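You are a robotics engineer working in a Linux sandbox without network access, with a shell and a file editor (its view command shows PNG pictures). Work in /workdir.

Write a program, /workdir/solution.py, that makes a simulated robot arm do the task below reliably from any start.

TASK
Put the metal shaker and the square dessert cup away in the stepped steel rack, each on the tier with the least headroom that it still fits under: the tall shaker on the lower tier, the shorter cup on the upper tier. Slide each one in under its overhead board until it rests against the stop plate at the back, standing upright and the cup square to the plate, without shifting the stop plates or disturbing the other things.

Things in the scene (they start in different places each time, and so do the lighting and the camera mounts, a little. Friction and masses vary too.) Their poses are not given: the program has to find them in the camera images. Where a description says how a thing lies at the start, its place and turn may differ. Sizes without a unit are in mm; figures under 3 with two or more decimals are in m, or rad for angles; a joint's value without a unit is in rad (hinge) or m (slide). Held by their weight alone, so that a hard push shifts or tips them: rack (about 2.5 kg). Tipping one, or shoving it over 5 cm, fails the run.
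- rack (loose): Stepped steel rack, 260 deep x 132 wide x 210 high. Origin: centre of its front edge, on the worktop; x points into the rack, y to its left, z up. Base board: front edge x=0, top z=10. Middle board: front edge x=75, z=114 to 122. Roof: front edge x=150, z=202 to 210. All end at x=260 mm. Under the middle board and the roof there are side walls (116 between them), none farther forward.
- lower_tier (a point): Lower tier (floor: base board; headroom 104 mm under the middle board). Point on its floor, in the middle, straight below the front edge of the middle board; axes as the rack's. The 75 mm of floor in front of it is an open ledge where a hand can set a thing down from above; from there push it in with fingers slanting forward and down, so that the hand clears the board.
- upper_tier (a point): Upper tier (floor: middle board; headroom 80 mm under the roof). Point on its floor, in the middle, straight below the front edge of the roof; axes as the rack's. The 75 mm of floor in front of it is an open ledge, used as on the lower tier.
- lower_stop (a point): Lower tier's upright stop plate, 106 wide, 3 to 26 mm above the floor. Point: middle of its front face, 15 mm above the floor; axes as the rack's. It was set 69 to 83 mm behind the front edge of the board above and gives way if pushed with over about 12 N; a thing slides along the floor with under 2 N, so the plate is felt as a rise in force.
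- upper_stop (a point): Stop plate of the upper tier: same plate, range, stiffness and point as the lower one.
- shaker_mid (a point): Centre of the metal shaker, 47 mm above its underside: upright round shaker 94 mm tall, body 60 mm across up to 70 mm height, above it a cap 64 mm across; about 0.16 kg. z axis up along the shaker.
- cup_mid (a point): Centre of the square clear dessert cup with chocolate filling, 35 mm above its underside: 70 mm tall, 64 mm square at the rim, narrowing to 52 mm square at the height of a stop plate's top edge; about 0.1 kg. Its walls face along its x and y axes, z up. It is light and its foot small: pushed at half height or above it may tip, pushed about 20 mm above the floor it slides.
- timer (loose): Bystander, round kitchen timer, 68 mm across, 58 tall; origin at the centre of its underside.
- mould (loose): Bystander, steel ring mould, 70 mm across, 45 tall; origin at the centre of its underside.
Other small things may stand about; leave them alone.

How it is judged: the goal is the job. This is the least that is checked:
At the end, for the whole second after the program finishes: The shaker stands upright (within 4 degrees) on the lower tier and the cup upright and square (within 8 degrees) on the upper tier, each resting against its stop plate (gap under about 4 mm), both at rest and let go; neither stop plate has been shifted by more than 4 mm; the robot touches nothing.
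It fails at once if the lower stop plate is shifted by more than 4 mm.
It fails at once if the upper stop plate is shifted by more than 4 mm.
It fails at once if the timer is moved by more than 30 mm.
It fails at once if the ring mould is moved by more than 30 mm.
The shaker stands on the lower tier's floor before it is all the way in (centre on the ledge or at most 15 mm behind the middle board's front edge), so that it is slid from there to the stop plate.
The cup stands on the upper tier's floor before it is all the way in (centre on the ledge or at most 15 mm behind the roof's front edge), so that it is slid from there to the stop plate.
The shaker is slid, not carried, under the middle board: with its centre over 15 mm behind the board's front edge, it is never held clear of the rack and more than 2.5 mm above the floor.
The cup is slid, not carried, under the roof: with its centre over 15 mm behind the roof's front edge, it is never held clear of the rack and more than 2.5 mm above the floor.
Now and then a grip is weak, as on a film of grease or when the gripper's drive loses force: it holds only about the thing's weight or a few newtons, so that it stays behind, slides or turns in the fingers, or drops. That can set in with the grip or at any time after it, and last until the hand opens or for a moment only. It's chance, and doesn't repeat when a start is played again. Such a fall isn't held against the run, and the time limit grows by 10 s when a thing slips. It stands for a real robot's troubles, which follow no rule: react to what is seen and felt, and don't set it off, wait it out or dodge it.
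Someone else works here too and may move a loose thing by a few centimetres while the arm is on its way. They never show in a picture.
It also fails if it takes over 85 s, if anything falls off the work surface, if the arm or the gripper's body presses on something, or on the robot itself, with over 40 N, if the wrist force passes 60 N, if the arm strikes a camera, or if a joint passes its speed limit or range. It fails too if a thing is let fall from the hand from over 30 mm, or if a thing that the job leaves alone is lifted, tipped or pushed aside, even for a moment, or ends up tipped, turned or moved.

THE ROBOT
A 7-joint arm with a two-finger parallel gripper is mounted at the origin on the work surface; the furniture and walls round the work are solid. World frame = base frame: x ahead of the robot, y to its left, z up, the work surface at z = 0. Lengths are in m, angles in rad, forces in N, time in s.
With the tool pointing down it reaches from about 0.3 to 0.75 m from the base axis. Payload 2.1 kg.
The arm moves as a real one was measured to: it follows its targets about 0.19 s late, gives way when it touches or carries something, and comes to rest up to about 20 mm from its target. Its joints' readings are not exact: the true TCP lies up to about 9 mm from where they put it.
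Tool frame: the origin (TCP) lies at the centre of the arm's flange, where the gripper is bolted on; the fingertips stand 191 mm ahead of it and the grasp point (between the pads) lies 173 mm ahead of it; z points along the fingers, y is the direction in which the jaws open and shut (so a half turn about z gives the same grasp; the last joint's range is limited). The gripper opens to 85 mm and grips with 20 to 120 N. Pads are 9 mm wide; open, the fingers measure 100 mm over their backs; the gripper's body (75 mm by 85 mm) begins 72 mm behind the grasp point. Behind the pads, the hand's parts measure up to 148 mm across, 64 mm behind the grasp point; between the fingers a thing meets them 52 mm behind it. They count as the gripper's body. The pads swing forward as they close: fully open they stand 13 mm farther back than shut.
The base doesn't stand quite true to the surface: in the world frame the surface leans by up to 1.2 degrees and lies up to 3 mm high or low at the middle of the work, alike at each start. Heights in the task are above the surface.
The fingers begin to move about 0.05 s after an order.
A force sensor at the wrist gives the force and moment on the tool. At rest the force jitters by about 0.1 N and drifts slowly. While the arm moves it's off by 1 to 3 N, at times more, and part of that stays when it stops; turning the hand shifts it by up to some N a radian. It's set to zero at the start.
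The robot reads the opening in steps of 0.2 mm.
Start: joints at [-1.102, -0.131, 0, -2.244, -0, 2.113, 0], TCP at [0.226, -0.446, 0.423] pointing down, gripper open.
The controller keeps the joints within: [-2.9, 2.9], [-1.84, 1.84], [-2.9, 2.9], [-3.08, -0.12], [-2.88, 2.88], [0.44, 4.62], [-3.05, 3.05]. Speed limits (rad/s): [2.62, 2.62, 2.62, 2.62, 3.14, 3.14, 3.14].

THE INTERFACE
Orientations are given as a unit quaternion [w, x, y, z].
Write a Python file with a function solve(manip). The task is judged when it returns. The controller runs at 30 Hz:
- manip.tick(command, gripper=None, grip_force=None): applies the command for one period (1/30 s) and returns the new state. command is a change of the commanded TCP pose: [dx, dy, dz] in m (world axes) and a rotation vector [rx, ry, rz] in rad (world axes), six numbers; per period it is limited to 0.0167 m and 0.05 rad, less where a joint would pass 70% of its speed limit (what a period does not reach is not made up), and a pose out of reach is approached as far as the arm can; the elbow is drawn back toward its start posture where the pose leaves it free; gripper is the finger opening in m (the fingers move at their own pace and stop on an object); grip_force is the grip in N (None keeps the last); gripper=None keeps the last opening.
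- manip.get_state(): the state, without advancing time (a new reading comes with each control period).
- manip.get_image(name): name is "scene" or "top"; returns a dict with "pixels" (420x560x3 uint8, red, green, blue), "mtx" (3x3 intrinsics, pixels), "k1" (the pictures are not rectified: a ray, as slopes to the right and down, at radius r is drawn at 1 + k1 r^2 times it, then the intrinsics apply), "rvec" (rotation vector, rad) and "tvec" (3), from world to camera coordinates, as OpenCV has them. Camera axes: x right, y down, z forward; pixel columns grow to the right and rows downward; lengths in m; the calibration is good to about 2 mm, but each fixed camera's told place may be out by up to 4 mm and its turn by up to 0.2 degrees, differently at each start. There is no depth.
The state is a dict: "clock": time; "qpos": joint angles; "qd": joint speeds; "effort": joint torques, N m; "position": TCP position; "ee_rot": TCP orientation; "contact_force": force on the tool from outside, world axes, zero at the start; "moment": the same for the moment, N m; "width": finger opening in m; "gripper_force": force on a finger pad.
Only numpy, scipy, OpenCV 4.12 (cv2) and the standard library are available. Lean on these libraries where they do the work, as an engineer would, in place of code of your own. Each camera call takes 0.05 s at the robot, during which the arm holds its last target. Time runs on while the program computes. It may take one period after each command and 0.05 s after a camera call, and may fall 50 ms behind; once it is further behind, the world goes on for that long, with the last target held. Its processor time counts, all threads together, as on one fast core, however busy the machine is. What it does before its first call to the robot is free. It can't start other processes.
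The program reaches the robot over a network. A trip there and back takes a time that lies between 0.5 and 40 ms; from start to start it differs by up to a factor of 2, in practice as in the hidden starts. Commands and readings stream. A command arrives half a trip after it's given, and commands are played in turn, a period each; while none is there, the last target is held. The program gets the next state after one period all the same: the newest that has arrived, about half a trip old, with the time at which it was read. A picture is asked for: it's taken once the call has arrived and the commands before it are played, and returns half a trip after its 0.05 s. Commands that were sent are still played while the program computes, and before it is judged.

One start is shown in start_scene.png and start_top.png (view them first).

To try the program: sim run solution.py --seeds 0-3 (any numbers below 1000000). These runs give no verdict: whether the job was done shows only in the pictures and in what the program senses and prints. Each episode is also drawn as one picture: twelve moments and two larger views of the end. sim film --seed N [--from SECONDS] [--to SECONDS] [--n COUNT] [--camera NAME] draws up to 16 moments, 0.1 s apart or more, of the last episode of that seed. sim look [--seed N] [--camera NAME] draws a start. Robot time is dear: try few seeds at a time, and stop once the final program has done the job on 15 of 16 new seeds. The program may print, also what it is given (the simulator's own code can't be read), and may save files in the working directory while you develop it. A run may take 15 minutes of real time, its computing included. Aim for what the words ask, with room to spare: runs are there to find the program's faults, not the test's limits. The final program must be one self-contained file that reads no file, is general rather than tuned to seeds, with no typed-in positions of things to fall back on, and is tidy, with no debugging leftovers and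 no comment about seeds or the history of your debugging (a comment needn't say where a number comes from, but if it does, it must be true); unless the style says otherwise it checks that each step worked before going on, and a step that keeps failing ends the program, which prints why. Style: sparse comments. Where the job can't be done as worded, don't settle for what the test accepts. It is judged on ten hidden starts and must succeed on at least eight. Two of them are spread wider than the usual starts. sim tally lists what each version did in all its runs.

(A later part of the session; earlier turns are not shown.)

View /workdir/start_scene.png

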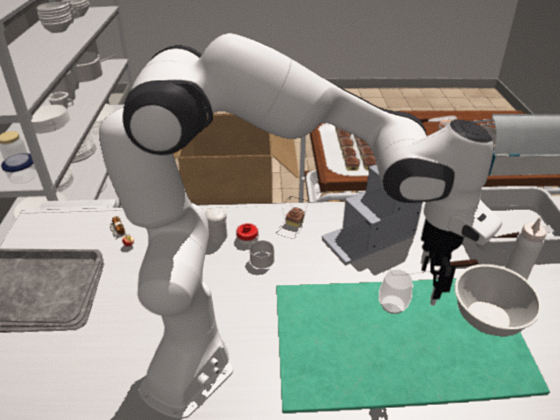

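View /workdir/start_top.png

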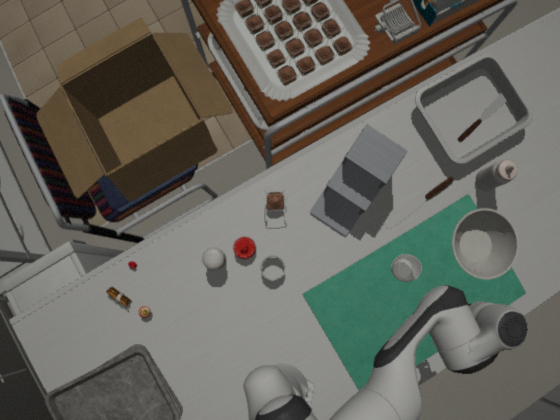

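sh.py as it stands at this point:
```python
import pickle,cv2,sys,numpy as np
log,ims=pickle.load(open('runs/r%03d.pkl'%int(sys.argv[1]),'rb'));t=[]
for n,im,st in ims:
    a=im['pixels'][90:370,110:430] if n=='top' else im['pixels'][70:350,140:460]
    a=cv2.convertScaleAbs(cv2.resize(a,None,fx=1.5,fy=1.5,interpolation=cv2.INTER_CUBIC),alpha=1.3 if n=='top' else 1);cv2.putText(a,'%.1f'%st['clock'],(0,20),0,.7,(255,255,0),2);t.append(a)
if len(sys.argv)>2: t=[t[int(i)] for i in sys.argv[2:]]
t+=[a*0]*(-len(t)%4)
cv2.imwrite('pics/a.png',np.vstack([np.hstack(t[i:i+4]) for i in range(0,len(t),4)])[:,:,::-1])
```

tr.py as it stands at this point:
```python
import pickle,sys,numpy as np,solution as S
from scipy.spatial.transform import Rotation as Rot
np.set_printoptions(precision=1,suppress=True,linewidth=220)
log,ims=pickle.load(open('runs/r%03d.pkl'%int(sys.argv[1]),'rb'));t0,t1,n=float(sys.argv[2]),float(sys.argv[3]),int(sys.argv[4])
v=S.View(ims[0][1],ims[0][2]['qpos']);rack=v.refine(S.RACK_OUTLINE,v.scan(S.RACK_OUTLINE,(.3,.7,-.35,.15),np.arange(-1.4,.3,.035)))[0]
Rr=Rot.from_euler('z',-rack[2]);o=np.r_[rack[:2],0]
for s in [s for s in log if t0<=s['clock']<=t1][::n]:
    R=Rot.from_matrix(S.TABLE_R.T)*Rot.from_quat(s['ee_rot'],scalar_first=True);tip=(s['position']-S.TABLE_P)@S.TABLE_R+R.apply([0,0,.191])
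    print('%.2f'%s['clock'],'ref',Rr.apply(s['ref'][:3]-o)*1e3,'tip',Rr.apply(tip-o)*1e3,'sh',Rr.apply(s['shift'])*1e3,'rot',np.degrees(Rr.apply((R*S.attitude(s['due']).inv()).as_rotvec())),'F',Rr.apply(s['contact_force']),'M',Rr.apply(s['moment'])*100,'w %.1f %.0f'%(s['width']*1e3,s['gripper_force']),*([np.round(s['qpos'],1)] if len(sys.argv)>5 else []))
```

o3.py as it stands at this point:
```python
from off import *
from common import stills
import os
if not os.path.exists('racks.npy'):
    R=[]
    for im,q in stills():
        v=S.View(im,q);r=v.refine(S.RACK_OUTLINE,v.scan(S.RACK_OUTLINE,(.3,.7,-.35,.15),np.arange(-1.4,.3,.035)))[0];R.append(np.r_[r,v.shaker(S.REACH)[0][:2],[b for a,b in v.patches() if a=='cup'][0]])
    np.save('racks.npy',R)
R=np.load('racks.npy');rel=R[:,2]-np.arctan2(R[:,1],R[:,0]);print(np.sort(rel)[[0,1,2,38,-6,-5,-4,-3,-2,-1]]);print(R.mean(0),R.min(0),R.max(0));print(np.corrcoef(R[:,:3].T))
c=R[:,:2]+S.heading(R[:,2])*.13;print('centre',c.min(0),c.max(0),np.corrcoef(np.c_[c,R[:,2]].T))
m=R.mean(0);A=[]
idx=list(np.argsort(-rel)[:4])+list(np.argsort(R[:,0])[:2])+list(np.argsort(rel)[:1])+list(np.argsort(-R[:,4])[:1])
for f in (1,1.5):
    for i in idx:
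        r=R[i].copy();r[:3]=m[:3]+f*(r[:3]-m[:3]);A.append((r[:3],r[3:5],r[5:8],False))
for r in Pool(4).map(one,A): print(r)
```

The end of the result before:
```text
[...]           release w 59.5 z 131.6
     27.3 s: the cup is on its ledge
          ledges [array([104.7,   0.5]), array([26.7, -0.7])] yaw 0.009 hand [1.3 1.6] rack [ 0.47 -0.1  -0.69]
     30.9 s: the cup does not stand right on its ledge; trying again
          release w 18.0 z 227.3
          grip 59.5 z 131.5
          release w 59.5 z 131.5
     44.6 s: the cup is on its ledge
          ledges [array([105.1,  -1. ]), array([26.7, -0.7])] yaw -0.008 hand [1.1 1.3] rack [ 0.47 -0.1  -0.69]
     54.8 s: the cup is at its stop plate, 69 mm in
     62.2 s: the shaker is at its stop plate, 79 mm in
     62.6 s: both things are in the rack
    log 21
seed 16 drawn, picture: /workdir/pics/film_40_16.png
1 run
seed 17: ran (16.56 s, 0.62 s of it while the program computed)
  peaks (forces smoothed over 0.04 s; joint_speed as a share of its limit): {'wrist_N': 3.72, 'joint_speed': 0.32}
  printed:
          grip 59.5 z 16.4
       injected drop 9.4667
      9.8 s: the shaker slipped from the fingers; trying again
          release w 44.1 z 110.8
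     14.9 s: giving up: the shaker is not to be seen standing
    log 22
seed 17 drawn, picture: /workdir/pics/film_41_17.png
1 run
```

```bash
cd /workdir && python3 sh.py 22; python3 tr.py 22 9.2 10.6 3
```

View /workdir/pics/a.png

```text
9.20 ref [-169.2  257.5  111. ] tip [-184.7  280.9  108.1] sh [-0.5  0.4  2.5] rot [ 0.2 -0.3 -0.2] F [-1.2 -0.3 -2.1] M [ 3.2  4.  -2.8] w 59.5 22
9.30 ref [-156.   239.9  111. ] tip [-178.1  270.9  107.4] sh [-0.5  0.4  2.6] rot [-0.1 -0.1 -0.2] F [-0.9  0.2 -1.5] M [10.9  5.  -3.2] w 59.5 22
9.40 ref [-151.6  234.   111. ] tip [-168.5  257.9  106.7] sh [-0.6  0.4  2.7] rot [-0.3  0.  -0.2] F [-0.9 -1.8 -0.3] M [ 8.5  4.7 -2.5] w 59.5 22
9.50 ref [-147.3  228.1  111. ] tip [-157.7  244.7  107.3] sh [-0.6  0.4  2.8] rot [-0.4  0.1 -0.3] F [ 1.3 -3.9 -0.1] M [-22.7 -20.4  -2.7] w 70.4 0
9.60 ref [-134.1  210.5  111. ] tip [-153.2  240.2  109.6] sh [-0.7  0.3  2.9] rot [-0.2 -0.1 -0.1] F [-1.6 -0.6  0.7] M [16.4  8.1 -1.8] w 69.0 0
9.70 ref [-120.9  192.9  111. ] tip [-145.8  229.4  110.7] sh [-0.7  0.3  3. ] rot [-0.2 -0.1  0. ] F [-1.2 -0.8 -0. ] M [ 8.3  4.2 -1.5] w 54.1 0
9.80 ref [-112.1  181.2  111. ] tip [-134.4  213.9  110.7] sh [-0.8  0.2  3. ] rot [-0.2 -0.  -0.2] F [-0.9 -1.3 -0.4] M [ 5.8  2.3 -2.1] w 39.1 0
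9.90 ref [-112.1  181.2  111. ] tip [-121.6  196.4  110.4] sh [-0.8  0.2  3. ] rot [-0.2  0.  -0.2] F [ 1. -3.  1.] M [-14.1 -18.3  -2.7] w 37.6 0
10.00 ref [-112.1  181.2  111. ] tip [-115.4  186.8  110.4] sh [-0.8  0.2  3. ] rot [-0.2  0.1 -0.4] F [-0.2 -2.   1. ] M [-2.2 -3.1 -1.7] w 52.5 0
10.10 ref [-112.1  181.2  111. ] tip [-113.7  182.7  110.5] sh [-0.8  0.1  3.1] rot [-0.2  0.1 -0.2] F [-0.6 -1.3 -0. ] M [-3.4 -1.9 -1.5] w 67.5 0
10.20 ref [-112.1  181.2  111. ] tip [-113.5  181.6  110.6] sh [-0.7  0.1  3.1] rot [-0.2  0.1 -0.2] F [-0.7 -1.1  0.6] M [-0.1  0.5 -2.2] w 82.4 0
10.30 ref [-112.1  181.2  112. ] tip [-113.5  181.6  110.6] sh [-0.6  0.   3.1] rot [-0.2  0.1 -0.1] F [-0.6 -0.9  0.4] M [ 1.7 -2.3 -2. ] w 85.0 0
10.40 ref [-112.1  181.2  116. ] tip [-113.4  181.6  110.8] sh [-0.4 -0.   3.2] rot [-0.2  0.1 -0.1] F [-0.8 -1.   0.1] M [ 2.3  0.2 -2. ] w 85.0 0
10.50 ref [-112.1  181.2  122.8] tip [-112.9  181.8  111.9] sh [-0.3 -0.1  3.2] rot [-0.1  0.1 -0.2] F [-0.5 -0.9 -0.5] M [ 3.6  0.4 -0.6] w 85.0 0
10.60 ref [-112.1  181.2  130.2] tip [-112.8  181.6  114.8] sh [-0.3 -0.1  3.2] rot [-0.   0.1 -0.2] F [-1.  -0.9 -0.1] M [ 1.8 -0.2 -1.2] w 85.0 0
```

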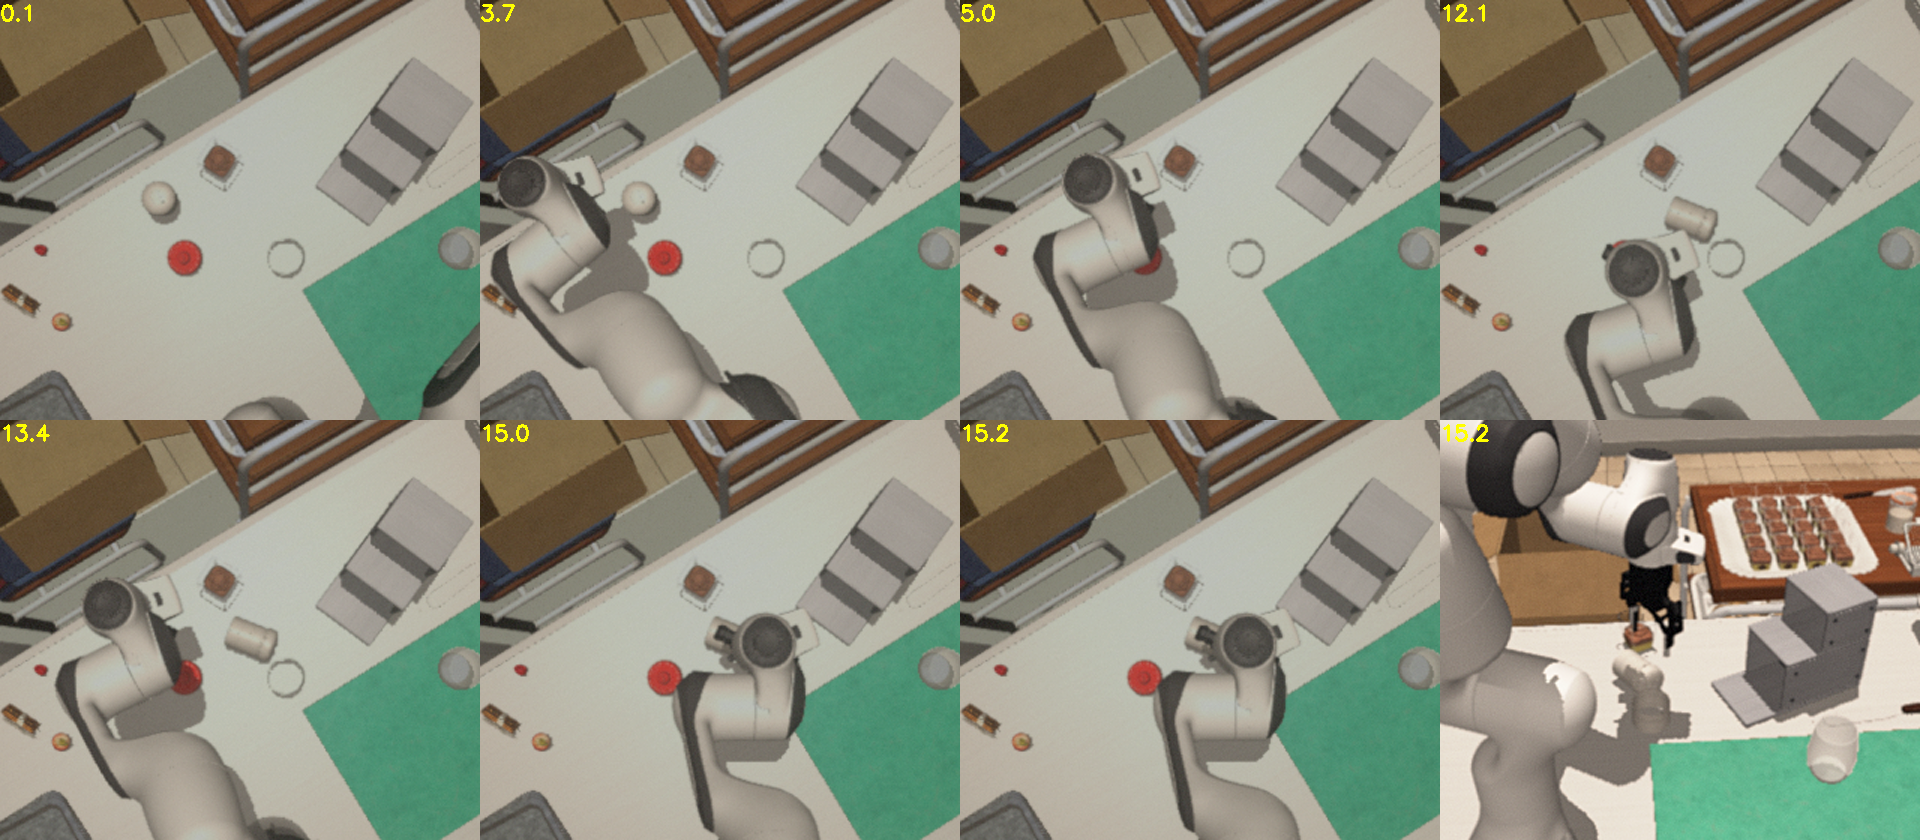

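```bash
cd /workdir && sed -n '1,50p;240,300p;480,860p' solution.py; python3 -m pyflakes solution.py 2>&1 | head
```

```text
"""Put the shaker and the dessert cup away in the stepped rack.

Both are set on their ledges with the hand upright, then slid in with the hand slanted.
Positions are in the worktop frame. A hand pose is [x, y, z, yaw, tilt, lean, spin] of the
point between the shut fingertips.
"""
from collections import deque, namedtuple
from functools import partial

import cv2
import numpy as np
from scipy.ndimage import map_coordinates
from scipy.optimize import minimize
from scipy.spatial.transform import Rotation as Rot

DT = 1 / 30
TIP = 0.191
OPEN = 0.085
GRIP_FORCE = 20
LINKS = ((0, .333, 0), (0, 0, -1), (0, .316, 1), (.0825, 0, 1), (-.0825, .384, -1), (0, 0, 1), (.088, 0, 1))
JOINT_SPEED = 0.5 * np.array([2.62] * 4 + [3.14] * 3)

# The arm's servo, fitted to its readings. RESPONSE weighs the past targets, oldest first, into the present pose.
FRICTION = np.array([1.05, 1.09, .68, .92, .81, .72, .53])
JOINT_STIFFNESS = np.diag([40, 30, 50, 25, 35, 25, 10])
HAND_STIFFNESS = np.diag([400] * 3 + [15] * 3)
RESPONSE = np.array([3, 5, 7, 10, 13, 16, 18, 16, 10, 2, 0, 0, 0]) / 100
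TRIM_LIMIT = np.repeat([.025, .15], 3)

# How the worktop lies in the base frame, measured by touch.
TABLE_R = Rot.from_rotvec([0.018, -0.011, 0]).as_matrix()
TABLE_P = np.array([0, 0, -0.0025])
# Where the upright fingers are from their reading (outward, leftward), measured by centring things in the jaws.
MISS = np.array([-.0061, .0048])
REACH = (0.2, 0.76, -0.29, 0.56)
HOVER = 0.125
DOWN = np.array([0, 0, -1.])

# grip_z: hand height over the thing's underside, which puts the pads under the cap or rim; floor, edge: its tier;
# spot: where it is set down; half: its half width at the stop plate; gap: finger opening for the push.
Thing = namedtuple('Thing', 'name radius height grip_z floor edge spot half gap')
SHAKER = Thing('shaker', .032, .094, .016, .010, .075, .028, .030, .030)
CUP = Thing('cup', .045, .070, .008, .122, .150, .104, .026, .018)
TIERS = ((0, .010), (.075, .122), (.150, .210))
STOP_RANGE = (.069, .083)
PUSH_Z = .019
STANDOFF = .0225  # from the slanted hand's pose to the centre of the thing it pushes


class Abort(Exception):

    def halt(self):
        self.restart(np.r_[self.tip, self.due[3:]])

    def go(self, *waypoints, speed=.35, blend=.4, check=None):
        """A move on which nothing should be touched."""
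        recent = deque([self.steady_force()], maxlen=12)
        for p in self.timed(waypoints, speed, blend):
            self.tick(p)
            recent.append(self.steady_force())
            if np.linalg.norm(recent[-1] - recent[0]) > 13:
                self.halt()
                raise Retry('the hand ran into something')
            if check:
                check()

    def feel(self, *waypoints, along, zero, limit, speed, blend=.2, check=None):
        """Move until the force against `along` stays over the limit, or over half of it with the hand stalled."""
        progress, over = deque(maxlen=6), 0
        for i, p in enumerate(self.timed(waypoints, speed, blend)):
            self.tick(p, along)
            progress.append(self.tip @ along)
            load = zero - self.force
            over = over + 1 if load @ along > limit or np.linalg.norm(load) > 2 * limit else 0
            stalled = i > 9 and progress[-1] - progress[0] < .0006
            if over > 1 or (stalled and (zero - self.steady_force()) @ along > limit / 2):
                self.halt()
                return True
            if check:
                check()
        return False

    def shut(self):
        for self.opening in np.arange(OPEN, .05, -.003):
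            self.wait(DT)
        self.opening = 0
        self.wait(.3)

    def let_go(self):
        self.opening = OPEN
        self.wait(.2 + (OPEN - self.width) / .15)

    def holding(self):
        return self.opening == 0 and self.width > .045


# Vision

def circle(r, z, sign, n=40):
    d = heading(np.arange(n) * 2 * np.pi / n)
    return np.c_[r * d, np.full(n, z), sign * d]


def rack_outline():
    across = np.linspace(-.058, .058, 12)
    rows = [(.260, y, .210, 1, 0) for y in across]
    for (x0, z), x1 in zip(TIERS, (.075, .150, .260)):
        rows += [(x0, y, z, 1, 0) for y in across]
        rows += [(x, y, z, 0, 1) for x in np.arange(x0 + .008, x1 - .012, .01) for y in (-.066, .066)]
    return np.array(rows)

        dark = np.clip((np.percentile(light, 15) + .2 - light) / .12, 0, 1)
        if .25 < dark.mean() < .7:
            return np.average(y, weights=dark) * F[:2, 1]


# The job

class Job:
    def __init__(self, manip):
        self.manip = manip
        self.arm = Arm(manip)
        self.rack = None
        self.place = {}
        self.base = {SHAKER: 0, CUP: 0}
        self.bystanders = {}
        self.blocked = {SHAKER: [], CUP: []}
        self.offset = np.zeros(2)

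    def say(self, text):
        print(f'{self.arm.clock:5.1f} s: {text}')

    def from_rack(self, x, y=0):
        return self.rack[:2] + turn([x, y], self.rack[2])

    def to_rack(self, xy):
        return turn(xy - self.rack[:2], -self.rack[2])

    def snap(self):
        self.view = View(self.manip.get_image('top'), self.arm.q)
        return self.view

    def survey(self):
        view = self.snap()
        coarse = view.scan(RACK_OUTLINE, (.3, .7, -.35, .15), np.arange(-1.4, .3, .035))
        self.rack, score, _ = view.refine(RACK_OUTLINE, coarse)
        if score < .35:
            raise Retry('the rack is not to be seen')
        if not self.track_patches():
            raise Retry('the cup is not to be seen')
        if not self.track_shaker():
            raise Retry('the shaker is not to be seen')
        taken = [(self.from_rack(x), .08) for x in (.05, .1, .15, .21)]
        taken += [(p, .07) for p in self.place.values()] + [(b[0], .07) for b in self.bystanders.values()]
        mould, score, _ = view.refine(MOULD_OUTLINE, view.scan(MOULD_OUTLINE, REACH, [0], True, taken), True)
        if score > .25:
            self.bystanders['mould'] = mould[:2], .035, .045

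    def track_rack(self):
        view = self.view
        old, old_score, _ = view.refine(RACK_OUTLINE, self.rack)
        coarse = view.scan(RACK_OUTLINE, around(self.rack, .06), self.rack[2] + np.arange(-8, 9) * .03)
        new, score, seen = view.refine(RACK_OUTLINE, coarse)
        if score < 1.15 * old_score:
            new, score = old, old_score
        if seen > .25 and score > .45 and np.linalg.norm((new - self.rack) * [1, 1, .15]) > .006:
            self.say('the rack has moved')
            for thing in (t for t in self.place if self.base[t]):
                self.place[thing][:2] = new[:2] + turn(self.to_rack(self.place[thing][:2]), new[2])
            self.rack = new

    def support(self, xy, z, height):
        """The level that carries a thing whose point `height` above its foot is seen at xy, z."""
        for x0, top in TIERS[::-1]:
            x, y = self.to_rack(self.view.slide(xy, z, height + top))
            if x0 < x < .26 and abs(y) < .066:
                return top
        return 0

    def track_patches(self):
        """Update the cup and the coloured bystanders. Tells whether the cup was seen."""
        found = False
        for kind, place in self.view.patches():
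            if kind == 'cup':
                self.base[CUP] = self.support(place[:2], FILLING_Z, FILLING_Z)
                self.place[CUP] = np.r_[self.view.slide(place[:2], FILLING_Z, FILLING_Z + self.base[CUP]), place[2]]
                found = True
            elif kind == 'timer':
                self.bystanders['timer'] = place[:2], .034, .058
            elif self.view.sample(self.view.free, circle(.05, FILLING_Z, 1)[:, :3] + [*place[:2], 0]).min() > .99:
                self.bystanders[tuple(place[:2].round(1))] = place[:2], .025, .04
        return found

    def track_shaker(self, widely=True):
        """Look for the shaker near its last place, then anywhere. Tells whether it was seen."""
        if SHAKER in self.place:
            near = around(self.place[SHAKER], .06), self.base[SHAKER]
            searches = [(*near, .5), (REACH, 0, .62)] if widely else [(*near, .7)]
        else:
            searches = [(REACH, 0, .45)]
        for box, base, needed in searches:
            place, score = self.view.shaker(box, base)
            if score > needed:
                self.base[SHAKER] = self.support(place[:2], base + DOME_Z, DOME_Z)
                self.place[SHAKER] = np.r_[self.view.slide(place[:2], base + DOME_Z, self.base[SHAKER] + DOME_Z), 0]
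                return True
        return False

    def clearance(self, p, width, ignore=None):
        """Least distance from the hand at pose p to the rack and the things."""
        points = hand_points(p, width)
        x, y = self.to_rack(points[:, :2]).T
        solids = [(np.maximum(np.maximum(x0 - x, x - .26), abs(y) - .066), top) for x0, top in TIERS]
        rounds = list(self.bystanders.values())
        rounds += [(at[:2], t.radius, self.base[t] + t.height) for t, at in self.place.items() if t != ignore]
        solids += [(np.linalg.norm(points[:, :2] - xy, axis=1) - r, top) for xy, r, top in rounds]
        return min(np.maximum(beside, points[:, 2] - top).min() for beside, top in solids)

    def travel(self, goal):
        """Take the empty, upright hand to a pose, round the base and no higher than is needed."""
        path = np.linspace(self.arm.target, goal, 10)
        radii = np.hypot(path[:, 0], path[:, 1])
        path[:, :2] *= np.maximum(1, min(.4, radii[0], radii[-1]) / radii)[:, None]
        low = max(path[0, 2], goal[2], HOVER)
        for z in (low, max(low, .17), max(low, .25)):
            path[:, 2] = z
            if all(self.clearance(p, OPEN) > .03 for p in path):
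                break
        self.arm.go(*path, goal)

    def grasp_pose(self, thing):
        """The grasp with the most room round it, shunning directions in which the fingers were blocked."""
        def merit(p):
            blocked = sum(abs(wrap(p[3] - a, np.pi)) < .6 for a in self.blocked[thing])
            return min(self.clearance(p, OPEN, thing), .028) - .004 * abs(p[3] - yaw) - .018 * blocked

        place, yaw = self.place[thing], self.rack[2]
        if thing is CUP:
            yaws = yaw + wrap(place[2] - yaw, np.pi / 2) + np.pi / 2 * np.arange(-1, 3)
        else:
            yaws = yaw + np.radians(np.arange(-90, 181, 15))
        yaws = yaws[abs(np.arctan2(place[1], place[0]) - yaws) < 2.6]
        return max((pose(place, self.base[thing] + thing.grip_z, a) for a in yaws), key=merit)

    def viewpoint(self, thing, tried):
        """The hand pose nearest to the thing that doesn't hide it."""
        above = raised(self.grasp_pose(thing), HOVER + self.base[thing])
        q = joints_along(self.arm.q, np.linspace(self.arm.target, above, 12))[-1]
        q = q * [1, 1, 0, 1, 1, 1, 1] + [q[2], 0, 0, 0, 0, 0, 0]
        point = np.r_[above[:2], self.base[thing] + .06]
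        for r in (.09, .115, .14, .17, .21, .25):
            options = []
            for d in heading(np.arange(16) * np.pi / 8):
                p = above + np.r_[r * d, np.zeros(5)]
                if not .32 < np.hypot(p[0], p[1]) < .68 or any(np.linalg.norm(p[:2] - t) < .12 for t in tried):
                    continue
                if self.clearance(p, OPEN) < .03:
                    p = raised(p, .25)
                if self.view.sight_margin(joints_along(q, np.array([p, p]))[-1], point) > .05:
                    options.append(p)
            if options:
                return min(options, key=lambda p: np.linalg.norm(p[:2] - self.arm.tip[:2]) + 2 * p[2])
        raise Abort(f'there is no place from which to look at the {thing.name}')

    def look_at(self, thing):
        """Find everything afresh just before reaching for a thing, since it may have been moved."""
        tried = []
        for _ in range(3):
            self.travel(self.viewpoint(thing, tried))
            tried.append(self.arm.target[:2])
            self.arm.wait(.3)
            self.snap()
            self.track_rack()
            seen = {CUP: self.track_patches(), SHAKER: self.track_shaker(widely=thing is SHAKER)}
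            if seen[thing]:
                return
        raise Abort(f'the {thing.name} is not to be seen standing')

    def on_ledge(self, thing):
        """Whether a thing stands on its ledge, fit to be pushed in."""
        x, y = self.to_rack(self.place[thing][:2])
        square = thing is SHAKER or abs(wrap(self.place[thing][2] - self.rack[2], np.pi / 2)) < .2
        return self.base[thing] == thing.floor and thing.spot - .014 < x < thing.edge and abs(y) < .018 and square

    def measure_offset(self):
        self.arm.wait(.35)
        offset, score = self.snap().arm_offset()
        if score > .3 and np.linalg.norm(offset) < .016:
            self.offset = offset

    def miss(self, p):
        """How far from a commanded pose the camera would see the fingers."""
        return self.offset + (turn(MISS, np.arctan2(p[1], p[0])) if p[4] < .3 else 0)

    def aimed(self, p):
        return np.r_[p[:2] - self.miss(p), p[2:]]

    def fingers(self):
        return self.arm.tip[:2] + self.miss(self.arm.target)

    def pick(self, thing):
        arm = self.arm
        grasp = self.grasp_pose(thing)
        above = raised(grasp, self.base[thing] + thing.height + .012)
        self.travel(self.aimed(above))
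        self.measure_offset()
        arm.go(self.aimed(above), blend=.1)
        arm.settle(.003, .8)
        touched = arm.feel(self.aimed(grasp), along=DOWN, zero=arm.steady_force(), limit=4, speed=.06)
        if touched and arm.tip[2] > grasp[2] + .008:
            self.blocked[thing].append(grasp[3])
            raise Retry(f'the fingers met something on their way down to the {thing.name}')
        arm.settle(.002, .8)
        arm.shut()
        width = arm.width
        if not .057 < width < .066:
            arm.let_go()
            raise Retry(f'the fingers closed to {width * 1000:.0f} mm, which is no sound grip on the {thing.name}')

    def check_held(self, thing):
        if not self.arm.holding():
            self.place[thing][:2] = self.fingers()
            raise Retry(f'the {thing.name} slipped from the fingers')

    def carry(self, thing):
        """Bring the thing over its ledge from the front, keeping it low."""
        arm, start, yaw = self.arm, self.arm.target, self.rack[2]
        low = max(max(.095, self.base[thing] + .03) + thing.grip_z, start[2])
        high = max(low, thing.floor + .035 + thing.grip_z)
        x, y = self.to_rack(start[:2])
        lane = thing.spot - .012
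        lifted = raised(start, low if abs(y) > .16 or x < -.08 else high)
        route = []
        if x > lane and abs(y) > .066:
            route.append(pose(self.from_rack(lane, y), high, start[3]))
        elif thing is CUP:
            end = np.array([lane, 0])
            gate = end + (np.array([x, y]) - end) * min(1, .16 / np.hypot(x - lane, y))
            route.append(pose(self.from_rack(*gate), high, (start[3] + yaw) / 2))
        route += [self.aimed(pose(self.from_rack(depth), high, yaw)) for depth in (lane, thing.spot)]
        held = partial(self.check_held, thing)
        arm.go(lifted, speed=.2, blend=.3, check=held)
        arm.go(*route, speed=.22, check=held)

    def set_down(self, thing):
        arm, held = self.arm, partial(self.check_held, thing)
        self.measure_offset()
        self.track_rack()
        rest = self.aimed(pose(self.from_rack(thing.spot), thing.floor + thing.grip_z, self.rack[2]))
        arm.go(raised(rest, arm.target[2]), blend=.15, speed=.1, check=held)
        arm.settle(.003, .6)
        guard = dict(along=DOWN, zero=arm.steady_force(), limit=5, check=held)
        arm.feel(raised(rest, rest[2] + .012), speed=.06, **guard)
        landed = arm.feel(raised(rest, rest[2] - .03), speed=.02, blend=DT, **guard)
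        if not landed or arm.tip[2] > rest[2] + .024:
            raise Retry(f'the {thing.name} did not come down on its ledge')
        self.place[thing], self.base[thing] = np.r_[self.fingers(), self.rack[2]], thing.floor
        arm.let_go()
        arm.go(raised(arm.target, thing.floor + thing.height + .02), speed=.15, blend=.3)
        self.say(f'the {thing.name} is on its ledge')

    def fetch(self, thing):
        if not self.arm.holding():
            self.look_at(thing)
            if self.on_ledge(thing):
                return
            self.pick(thing)
        self.carry(thing)
        self.set_down(thing)

    def back_off(self):
        arm = self.arm
        if not arm.holding():
            arm.let_go()
        arm.go(raised(arm.target, max(arm.tip[2] + .03, HOVER)), speed=.12)

    def slant(self, thing, depth=0):
        """Yaw, tilt, lean and spin for a push. The hand swings aside to keep the wrist off its limits."""
        aside = np.clip(.48 + .8 * (self.rack[2] - np.arctan2(self.rack[1], self.rack[0])), .03, .27)
        if thing is CUP:
            return self.rack[2], np.radians(58), -aside, -np.pi
        return self.rack[2] - aside, np.radians(51 if depth > thing.edge else 44), 0, -np.pi

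    def swing(self, goal):
        """Turn the hand between upright and slanted, round the side of the wrist's straight position."""
        start, u = self.arm.target, np.linspace(0, 1, 9)[1:, None]
        bow = np.sin(np.pi * u) * abs(goal[6] - start[6]) / np.pi
        self.arm.go(*start * (1 - u) + goal * u + bow * [0, 0, .02, 0, 0, -.4, 0])

    def over_rack(self):
        return pose(self.from_rack(CUP.spot), .225, self.rack[2])

    def stand_hand(self):
        self.swing(self.over_rack())
        self.arm.let_go()

    def sight_push(self):
        """See the cup on its ledge and the slanted hand in the same picture."""
        self.arm.wait(.3)
        self.snap()
        self.track_rack()
        self.track_patches()
        seen, left = self.view.hand_offset(), heading(self.rack[2] + np.pi / 2)
        if seen is not None and abs(left @ (seen - self.offset)) < .014:
            self.offset = self.offset + left * (left @ (seen - self.offset))

    def load_ledges(self):
        for thing in (SHAKER, CUP):
            if not self.on_ledge(thing):
                self.attempt(self.fetch, thing, recover=self.back_off)
        self.travel(self.over_rack())
        self.arm.opening = CUP.gap
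        self.swing(pose(self.from_rack(.04), .2, *self.slant(CUP)))
        self.sight_push()
        for thing in (SHAKER, CUP):
            if not self.on_ledge(thing):
                raise Retry(f'the {thing.name} does not stand right on its ledge')

    def push(self, thing):
        arm = self.arm
        facing = heading(self.slant(thing)[0] - self.rack[2])
        x, y = self.to_rack(self.place[thing][:2])

        def behind(depth, slack, height):
            """The hand `slack` short of touching the thing when that stands at `depth`."""
            xy = self.from_rack(*([depth, y] - (STANDOFF + slack) * facing))
            return self.aimed(pose(xy, thing.floor + height, *self.slant(thing, depth)))

        arm.opening = thing.gap
        if thing is SHAKER:
            # Start high enough for the hand's body to pass over whatever stands before the rack.
            fitting = (h for h in (.033, .038) if self.clearance(behind(x, .016, h), thing.gap, thing) > .008)
            height = next(fitting, .042)
            arm.go(behind(x, .032, .13), behind(x, .028, .065), behind(x, .016, height), speed=.2, blend=.3)
        else:
            height = PUSH_Z
            arm.go(behind(x, .034, .04), behind(x, .02, height), speed=.15, blend=.3)
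        arm.settle(.002, 1)

        first, last = (thing.edge + s - thing.half for s in STOP_RANGE)
        guard = dict(along=np.r_[heading(self.rack[2]), 0], zero=arm.steady_force(), limit=6)
        stopped = (arm.feel(behind(x + .015, 0, height), behind(first - .008, 0, PUSH_Z), speed=.045, **guard)
                   or arm.feel(behind(last + .025, 0, PUSH_Z), speed=.012, blend=DT, **guard))
        depth = self.to_rack(self.fingers())[0] + STANDOFF * facing[0]
        clear = min(depth - .02, thing.edge - .01)
        arm.go(behind(clear, 0, .03), behind(clear - .035, .015, .06), speed=.15, blend=.3)
        if not stopped:
            raise Abort(f'no stop plate was felt behind the {thing.name}')
        if depth < first - .012:
            raise Retry(f'the {thing.name} stuck short of its stop plate')
        self.say(f'the {thing.name} is at its stop plate, {(depth + thing.half - thing.edge) * 1000:.0f} mm in')

    def attempt(self, step, *arguments, recover=None):
        for tries_left in (3, 2, 1, 0):
            try:
                return step(*arguments)
            except Retry as trouble:
                if not tries_left:
                    raise Abort(trouble) from None
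                self.say(f'{trouble}; trying again')
            if recover:
                recover()

    def run(self):
        self.attempt(self.survey)
        self.attempt(self.load_ledges, recover=self.stand_hand)
        for thing in (CUP, SHAKER):
            self.attempt(self.push, thing)
        self.arm.wait(.4)
        self.say('both things are in the rack')


def solve(manip):
    job = Job(manip)
    try:
        job.run()
    except (Abort, Retry) as reason:
        job.say(f'giving up: {reason}')
```

```bash
cd /workdir && python3 - <<'E'
import pickle,numpy as np,solution as S
from scipy.spatial.transform import Rotation as Rot
def gp(s): return (s['position']-S.TABLE_P)@S.TABLE_R+S.TABLE_R.T@Rot.from_quat(s['ee_rot'],scalar_first=True).apply([0,0,.173])
for k,t in ((14,2.3),(19,3.1),(20,3.2),(21,2.6),(17,0),(18,0),(22,0),(15,0),(16,0)):
    log,ims=pickle.load(open('runs/r%03d.pkl'%k,'rb'));p=np.r_[S.View(ims[0][1],ims[0][2]['qpos']).shaker(S.REACH)[0][:2],.047]
    s=min(log,key=lambda s:abs(s['clock']-t));d=gp(s)-p;tl=ims[1][2]['clock'];e=gp(ims[1][2])-p
    m=min(np.linalg.norm(gp(s)-p) for s in log if s['clock']<tl)
    print(k,'event 3D %.3f flat %.3f'%(np.linalg.norm(d),np.hypot(*d[:2])) if t else '','| look at %.1f 3D %.3f flat %.3f, nearest before %.3f'%(tl,np.linalg.norm(e),np.hypot(*e[:2]),m))
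E
```

```text
14 event 3D 0.241 flat 0.122 | look at 3.2 3D 0.169 flat 0.141, nearest before 0.169
19 event 3D 0.177 flat 0.112 | look at 3.6 3D 0.148 flat 0.116, nearest before 0.150
20 event 3D 0.174 flat 0.087 | look at 3.7 3D 0.131 flat 0.091, nearest before 0.133
21 event 3D 0.239 flat 0.119 | look at 3.8 3D 0.131 flat 0.091, nearest before 0.132
17  | look at 2.7 3D 0.168 flat 0.139, nearest before 0.168
18  | look at 3.7 3D 0.148 flat 0.115, nearest before 0.149
22  | look at 3.7 3D 0.148 flat 0.115, nearest before 0.148
15  | look at 3.8 3D 0.134 flat 0.091, nearest before 0.135
16  | look at 4.0 3D 0.128 flat 0.088, nearest before 0.128
```

```bash
cd /workdir && python3 - <<'E'
s=open('solution.py').read()
def rep(a,b,n=1):
    global s
    assert s.count(a)==n,(a,s.count(a)); s=s.replace(a,b)
rep("""        for self.opening in np.arange(OPEN, .05, -.003):
            self.wait(DT)
""","""        while self.opening > .052:
            self.opening -= .003
            self.tick(self.target)
""")
rep("        self.rack = None\n","        self.view = self.rack = None\n")
rep("        q = q * [1, 1, 0, 1, 1, 1, 1] + [q[2], 0, 0, 0, 0, 0, 0]\n","        q[0], q[2] = q[0] + q[2], 0  # the controller draws the elbow back upright\n")
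rep("""    def track_rack(self):""","""    def shift_shadow(self):
        self.arm.go(raised(self.arm.target, self.arm.target[2] + .06))
        self.arm.wait(.3)

    def track_rack(self):""")
rep("self.attempt(self.survey)","self.attempt(self.survey, recover=self.shift_shadow)")
rep("low = max(max(.095, self.base[thing] + .03) + thing.grip_z, start[2])","low = max(.095, self.base[thing] + .03, start[2] - thing.grip_z) + thing.grip_z")
rep("Bring the thing over its ledge from the front, keeping it low.","Bring the thing to its ledge from the front, just clear of the other things.")
open('solution.py','w').write(s)
E
awk 'length>120' solution.py; OMP_NUM_THREADS=1 python3 o3.py | tail -4; sim run solution.py --seeds 20-27
```

```text
[ 0.36 -0.09 -0.57] [0.37 0.21] [ 0.47  0.05 -0.78] ok t=44 margin -0.05(j4) speed 0.47 err 8 clr 16
[ 0.37 -0.18 -0.49] [ 0.57 -0.  ] [0.45 0.17 0.56] ok t=45 margin 0.09(j4) speed 0.53 err 8 clr 14
[ 0.47  0.08 -0.76] [0.32 0.33] [0.47 0.17 0.01] ok t=45 margin 0.41(j4) speed 0.51 err 7 clr 14
[ 0.46  0.01 -0.51] [0.4 0.4] [ 0.51  0.17 -0.57] ok t=46 margin 0.23(j4) speed 0.45 err 7 clr 14
seed 20: ran (45.53 s, 0.33 s of it while the program computed)
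  peaks (forces smoothed over 0.04 s; joint_speed as a share of its limit): {'wrist_N': 4.33, 'joint_speed': 0.48}; upsets: ['shaker was moved 26 mm at 2.0 s']
  printed:
     13.4 s: the shaker is on its ledge
     26.6 s: the cup is on its ledge
     37.0 s: the cup is at its stop plate, 72 mm in
     43.8 s: the shaker is at its stop plate, 77 mm in
     44.2 s: both things are in the rack
seed 21: ran (46.3 s, 0.34 s of it while the program computed)
  peaks (forces smoothed over 0.04 s; joint_speed as a share of its limit): {'wrist_N': 5.41, 'joint_speed': 0.51}
  printed:
     14.7 s: the shaker is on its ledge
     26.1 s: the cup is on its ledge
     37.3 s: the cup is at its stop plate, 84 mm in
     44.6 s: the shaker is at its stop plate, 80 mm in
     45.0 s: both things are in the rack
seed 22: ran (45.98 s, 0.36 s of it while the program computed)
  peaks (forces smoothed over 0.04 s; joint_speed as a share of its limit): {'wrist_N': 4.27, 'joint_speed': 0.46}
  printed:
     13.1 s: the shaker is on its ledge
     25.9 s: the cup is on its ledge
     37.2 s: the cup is at its stop plate, 84 mm in
     44.2 s: the shaker is at its stop plate, 78 mm in
     44.6 s: both things are in the rack
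seed 23: ran (45.85 s, 0.32 s of it while the program computed)
  peaks (forces smoothed over 0.04 s; joint_speed as a share of its limit): {'wrist_N': 5.54, 'joint_speed': 0.45}; upsets: ['shaker was moved 27 mm at 2.3 s']
  printed:
     14.8 s: the shaker is on its ledge
     25.6 s: the cup is on its ledge
     36.9 s: the cup is at its stop plate, 83 mm in
     44.1 s: the shaker is at its stop plate, 81 mm in
     44.5 s: both things are in the rack
seed 24: ran (47.68 s, 0.29 s of it while the program computed)
  peaks (forces smoothed over 0.04 s; joint_speed as a share of its limit): {'wrist_N': 4.76, 'joint_speed': 0.46}; upsets: ['shaker was moved 35 mm at 2.8 s']
  printed:
     16.3 s: the shaker is on its ledge
     27.6 s: the cup is on its ledge
     38.8 s: the cup is at its stop plate, 79 mm in
     46.0 s: the shaker is at its stop plate, 80 mm in
     46.4 s: both things are in the rack
seed 25: ran (44.22 s, 0.24 s of it while the program computed)
  peaks (forces smoothed over 0.04 s; joint_speed as a share of its limit): {'wrist_N': 4.92, 'joint_speed': 0.45}
  printed:
     14.9 s: the shaker is on its ledge
     25.6 s: the cup is on its ledge
     36.0 s: the cup is at its stop plate, 74 mm in
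     42.5 s: the shaker is at its stop plate, 72 mm in
     42.9 s: both things are in the rack
seed 26: ran (47.78 s, 0.29 s of it while the program computed)
  peaks (forces smoothed over 0.04 s; joint_speed as a share of its limit): {'wrist_N': 4.48, 'joint_speed': 0.5}
  printed:
     12.8 s: the shaker is on its ledge
     26.7 s: the cup is on its ledge
     38.1 s: the cup is at its stop plate, 82 mm in
     46.1 s: the shaker is at its stop plate, 87 mm in
     46.5 s: both things are in the rack
seed 27: ran (47.29 s, 0.38 s of it while the program computed)
  peaks (forces smoothed over 0.04 s; joint_speed as a share of its limit): {'wrist_N': 5.09, 'joint_speed': 0.5}; upsets: ['shaker was moved 32 mm at 1.9 s']
  printed:
     14.1 s: the shaker is on its ledge
     26.9 s: the cup is on its ledge
     37.9 s: the cup is at its stop plate, 81 mm in
     45.6 s: the shaker is at its stop plate, 84 mm in
     46.0 s: both things are in the rack
seed 20 drawn, picture: /workdir/pics/film_49_20.png
seed 21 drawn, picture: /workdir/pics/film_49_21.png
seed 22 drawn, picture: /workdir/pics/film_49_22.png
seed 23 drawn, picture: /workdir/pics/film_49_23.png
seed 24 drawn, picture: /workdir/pics/film_49_24.png
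seed 25 drawn, picture: /workdir/pics/film_49_25.png
seed 26 drawn, picture: /workdir/pics/film_49_26.png
seed 27 drawn, picture: /workdir/pics/film_49_27.png
8 run
```

```bash
cd /workdir && sim run solution.py --seeds 28-35; sim tally | tail -4; cat > ends.py <<'E'
import cv2,glob,sys,numpy as np
T=[]
for s in range(int(sys.argv[1]),int(sys.argv[2])+1):
    f=sorted(glob.glob('pics/film_*_%d.png'%s),key=lambda f:int(f.split('_')[1]))[-1];a=cv2.imread(f)[675+160:675+320,600+230:600+470]
    a=cv2.convertScaleAbs(cv2.resize(a,None,fx=2.05,fy=2.05,interpolation=cv2.INTER_CUBIC),alpha=1.25);cv2.putText(a,str(s),(0,20),0,.7,(0,255,255),2);T.append(a)
cv2.imwrite('pics/a.png',np.vstack([np.hstack(T[i:i+4]) for i in range(0,len(T),4)]))
E
python3 ends.py 20 35
```

View /workdir/pics/a.png

```text
seed 28: ran (44.1 s, 0.32 s of it while the program computed)
  peaks (forces smoothed over 0.04 s; joint_speed as a share of its limit): {'wrist_N': 4.86, 'joint_speed': 0.44}
  printed:
     13.1 s: the shaker is on its ledge
     25.6 s: the cup is on its ledge
     36.0 s: the cup is at its stop plate, 74 mm in
     42.4 s: the shaker is at its stop plate, 71 mm in
     42.8 s: both things are in the rack
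seed 29: ran (45.03 s, 0.42 s of it while the program computed)
  peaks (forces smoothed over 0.04 s; joint_speed as a share of its limit): {'wrist_N': 5.46, 'joint_speed': 0.46}
  printed:
     15.2 s: the shaker is on its ledge
     26.0 s: the cup is on its ledge
     36.4 s: the cup is at its stop plate, 73 mm in
     43.3 s: the shaker is at its stop plate, 76 mm in
     43.7 s: both things are in the rack
seed 30: ran (46.58 s, 0.29 s of it while the program computed)
  peaks (forces smoothed over 0.04 s; joint_speed as a share of its limit): {'wrist_N': 5.0, 'joint_speed': 0.47}
  printed:
     14.8 s: the shaker is on its ledge
     26.3 s: the cup is on its ledge
     37.5 s: the cup is at its stop plate, 82 mm in
     44.9 s: the shaker is at its stop plate, 82 mm in
     45.3 s: both things are in the rack
seed 31: ran (46.43 s, 0.38 s of it while the program computed)
  peaks (forces smoothed over 0.04 s; joint_speed as a share of its limit): {'wrist_N': 4.9, 'joint_speed': 0.46}; upsets: ['shaker was moved 18 mm at 3.4 s']
  printed:
     15.9 s: the shaker is on its ledge
     27.5 s: the cup is on its ledge
     37.4 s: the cup is at its stop plate, 70 mm in
     44.7 s: the shaker is at its stop plate, 80 mm in
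     45.1 s: both things are in the rack
seed 32: ran (47.08 s, 0.23 s of it while the program computed)
  peaks (forces smoothed over 0.04 s; joint_speed as a share of its limit): {'wrist_N': 5.37, 'joint_speed': 0.43}
  printed:
     15.1 s: the shaker is on its ledge
     26.8 s: the cup is on its ledge
     38.1 s: the cup is at its stop plate, 84 mm in
     45.3 s: the shaker is at its stop plate, 81 mm in
     45.7 s: both things are in the rack
seed 33: ran (46.03 s, 0.18 s of it while the program computed)
  peaks (forces smoothed over 0.04 s; joint_speed as a share of its limit): {'wrist_N': 5.08, 'joint_speed': 0.45}; upsets: ['shaker was moved 18 mm at 2.5 s']
  printed:
     13.6 s: the shaker is on its ledge
     27.0 s: the cup is on its ledge
     37.2 s: the cup is at its stop plate, 75 mm in
     44.3 s: the shaker is at its stop plate, 79 mm in
     44.7 s: both things are in the rack
seed 34: ran (46.14 s, 0.23 s of it while the program computed)
  peaks (forces smoothed over 0.04 s; joint_speed as a share of its limit): {'wrist_N': 4.73, 'joint_speed': 0.51}
  printed:
     13.0 s: the shaker is on its ledge
     26.6 s: the cup is on its ledge
     37.4 s: the cup is at its stop plate, 80 mm in
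     44.4 s: the shaker is at its stop plate, 77 mm in
     44.8 s: both things are in the rack
seed 35: ran (47.16 s, 0.42 s of it while the program computed)
  peaks (forces smoothed over 0.04 s; joint_speed as a share of its limit): {'wrist_N': 4.71, 'joint_speed': 0.51}; upsets: ['shaker was moved 22 mm at 1.9 s']
  printed:
     13.8 s: the shaker is on its ledge
     27.9 s: the cup is on its ledge
     38.4 s: the cup is at its stop plate, 75 mm in
     45.4 s: the shaker is at its stop plate, 78 mm in
     45.8 s: both things are in the rack
seed 28 drawn, picture: /workdir/pics/film_57_28.png
seed 29 drawn, picture: /workdir/pics/film_57_29.png
seed 30 drawn, picture: /workdir/pics/film_57_30.png
seed 31 drawn, picture: /workdir/pics/film_57_31.png
seed 32 drawn, picture: /workdir/pics/film_57_32.png
seed 33 drawn, picture: /workdir/pics/film_57_33.png
seed 34 drawn, picture: /workdir/pics/film_57_34.png
seed 35 drawn, picture: /workdir/pics/film_57_35.png
8 run
version 10, dev.py: 4 runs, on seeds 2,107,128,149; peak wrist force 6 N, highest fall 0 mm, largest shift of a thing to be left alone 0 mm
version 11, inj1.py: 1 runs, on seeds 16; peak wrist force 5 N, highest fall 0 mm, largest shift of a thing to be left alone 0 mm
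version 12, inj2.py: 1 runs, on seeds 17; peak wrist force 4 N, highest fall 46 mm, largest shift of a thing to be left alone 0 mm
version 13, solution.py as it stands: 16 runs, on seeds 20-35; peak wrist force 6 N, highest fall 0 mm, largest shift of a thing to be left alone 0 mm
```

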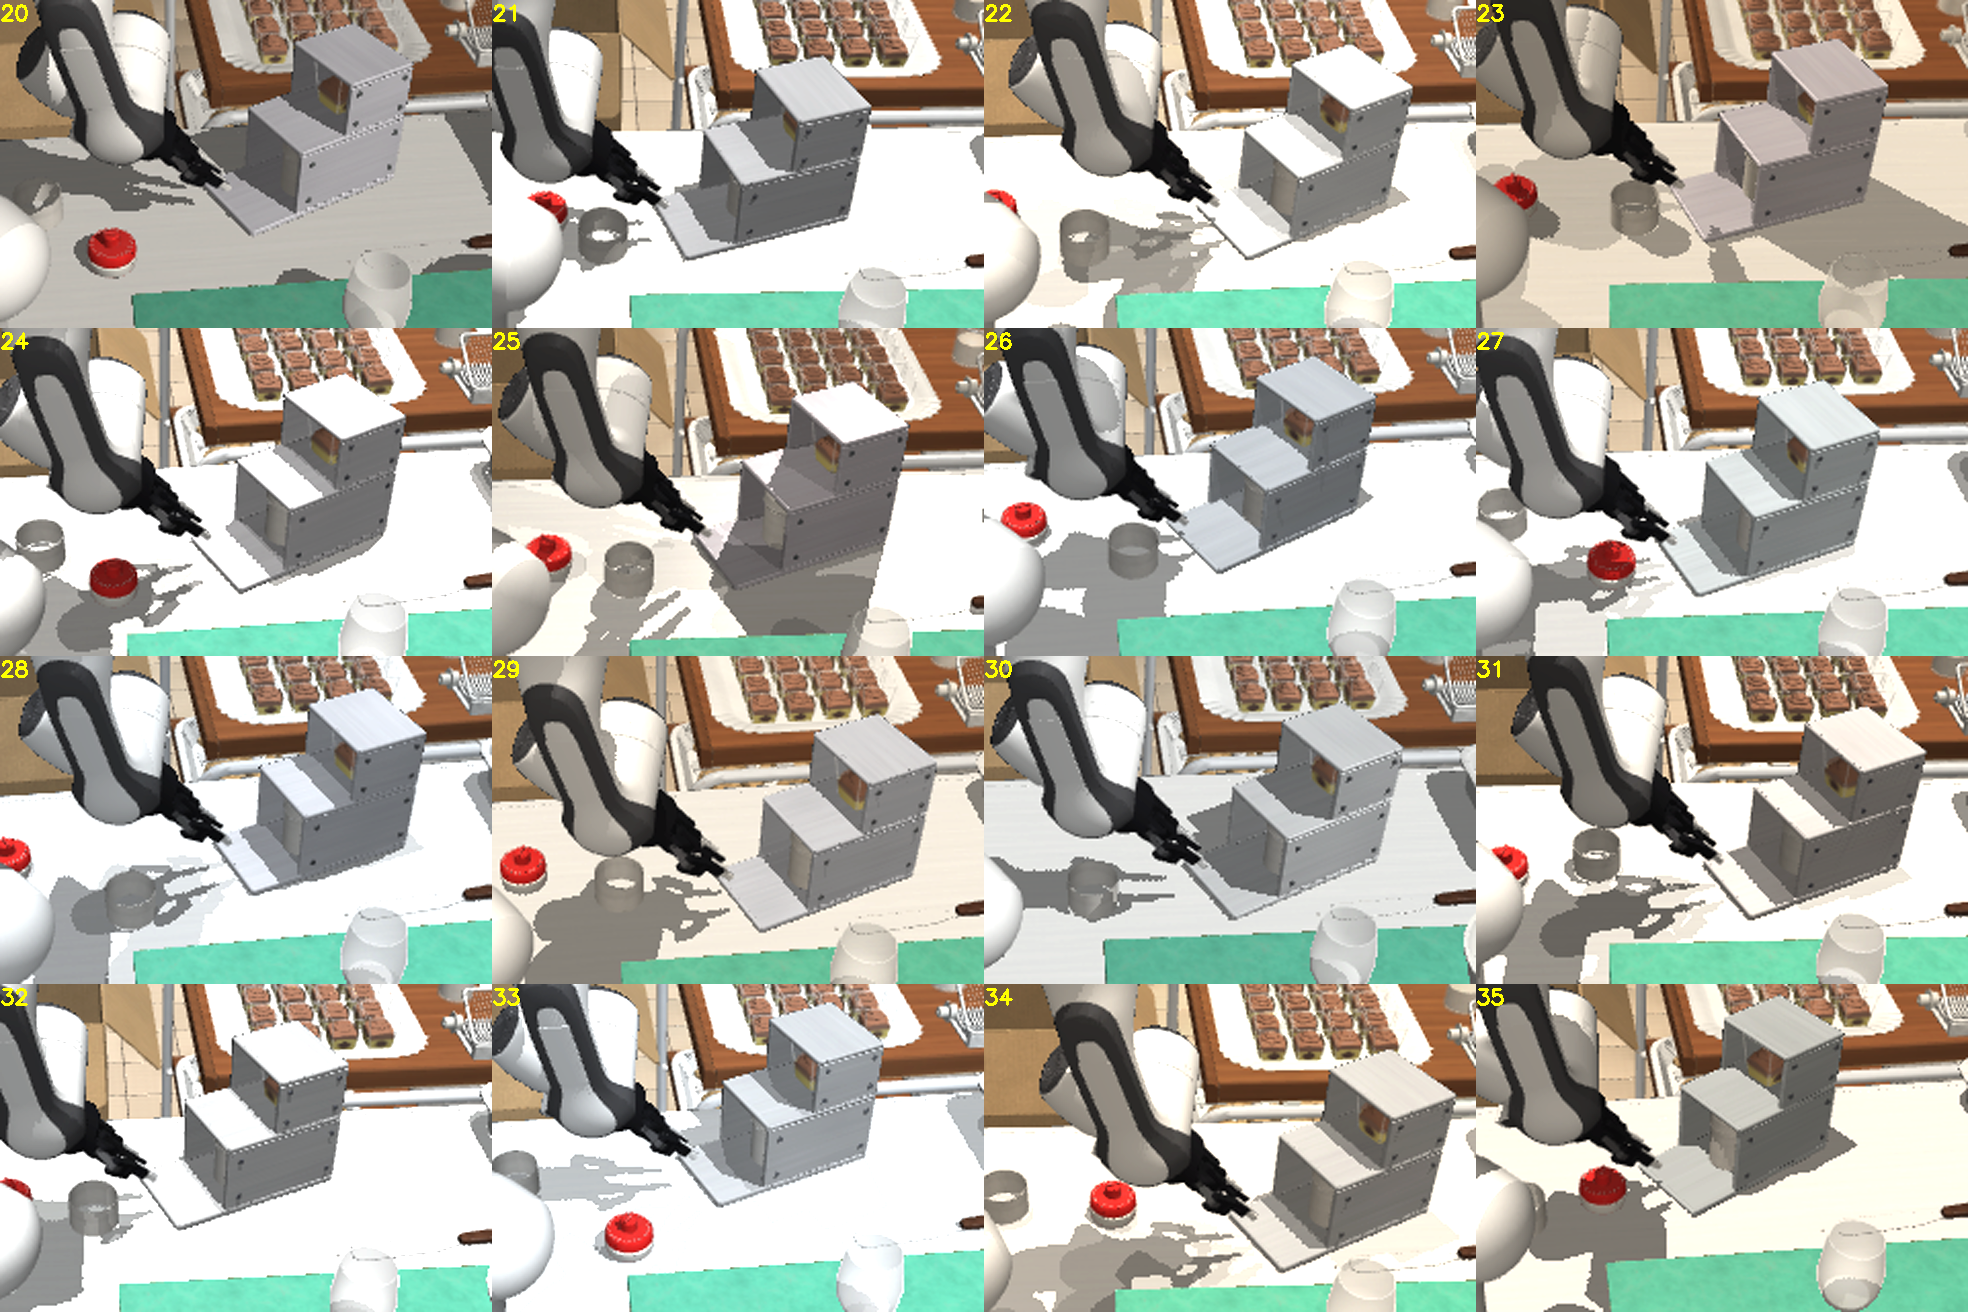

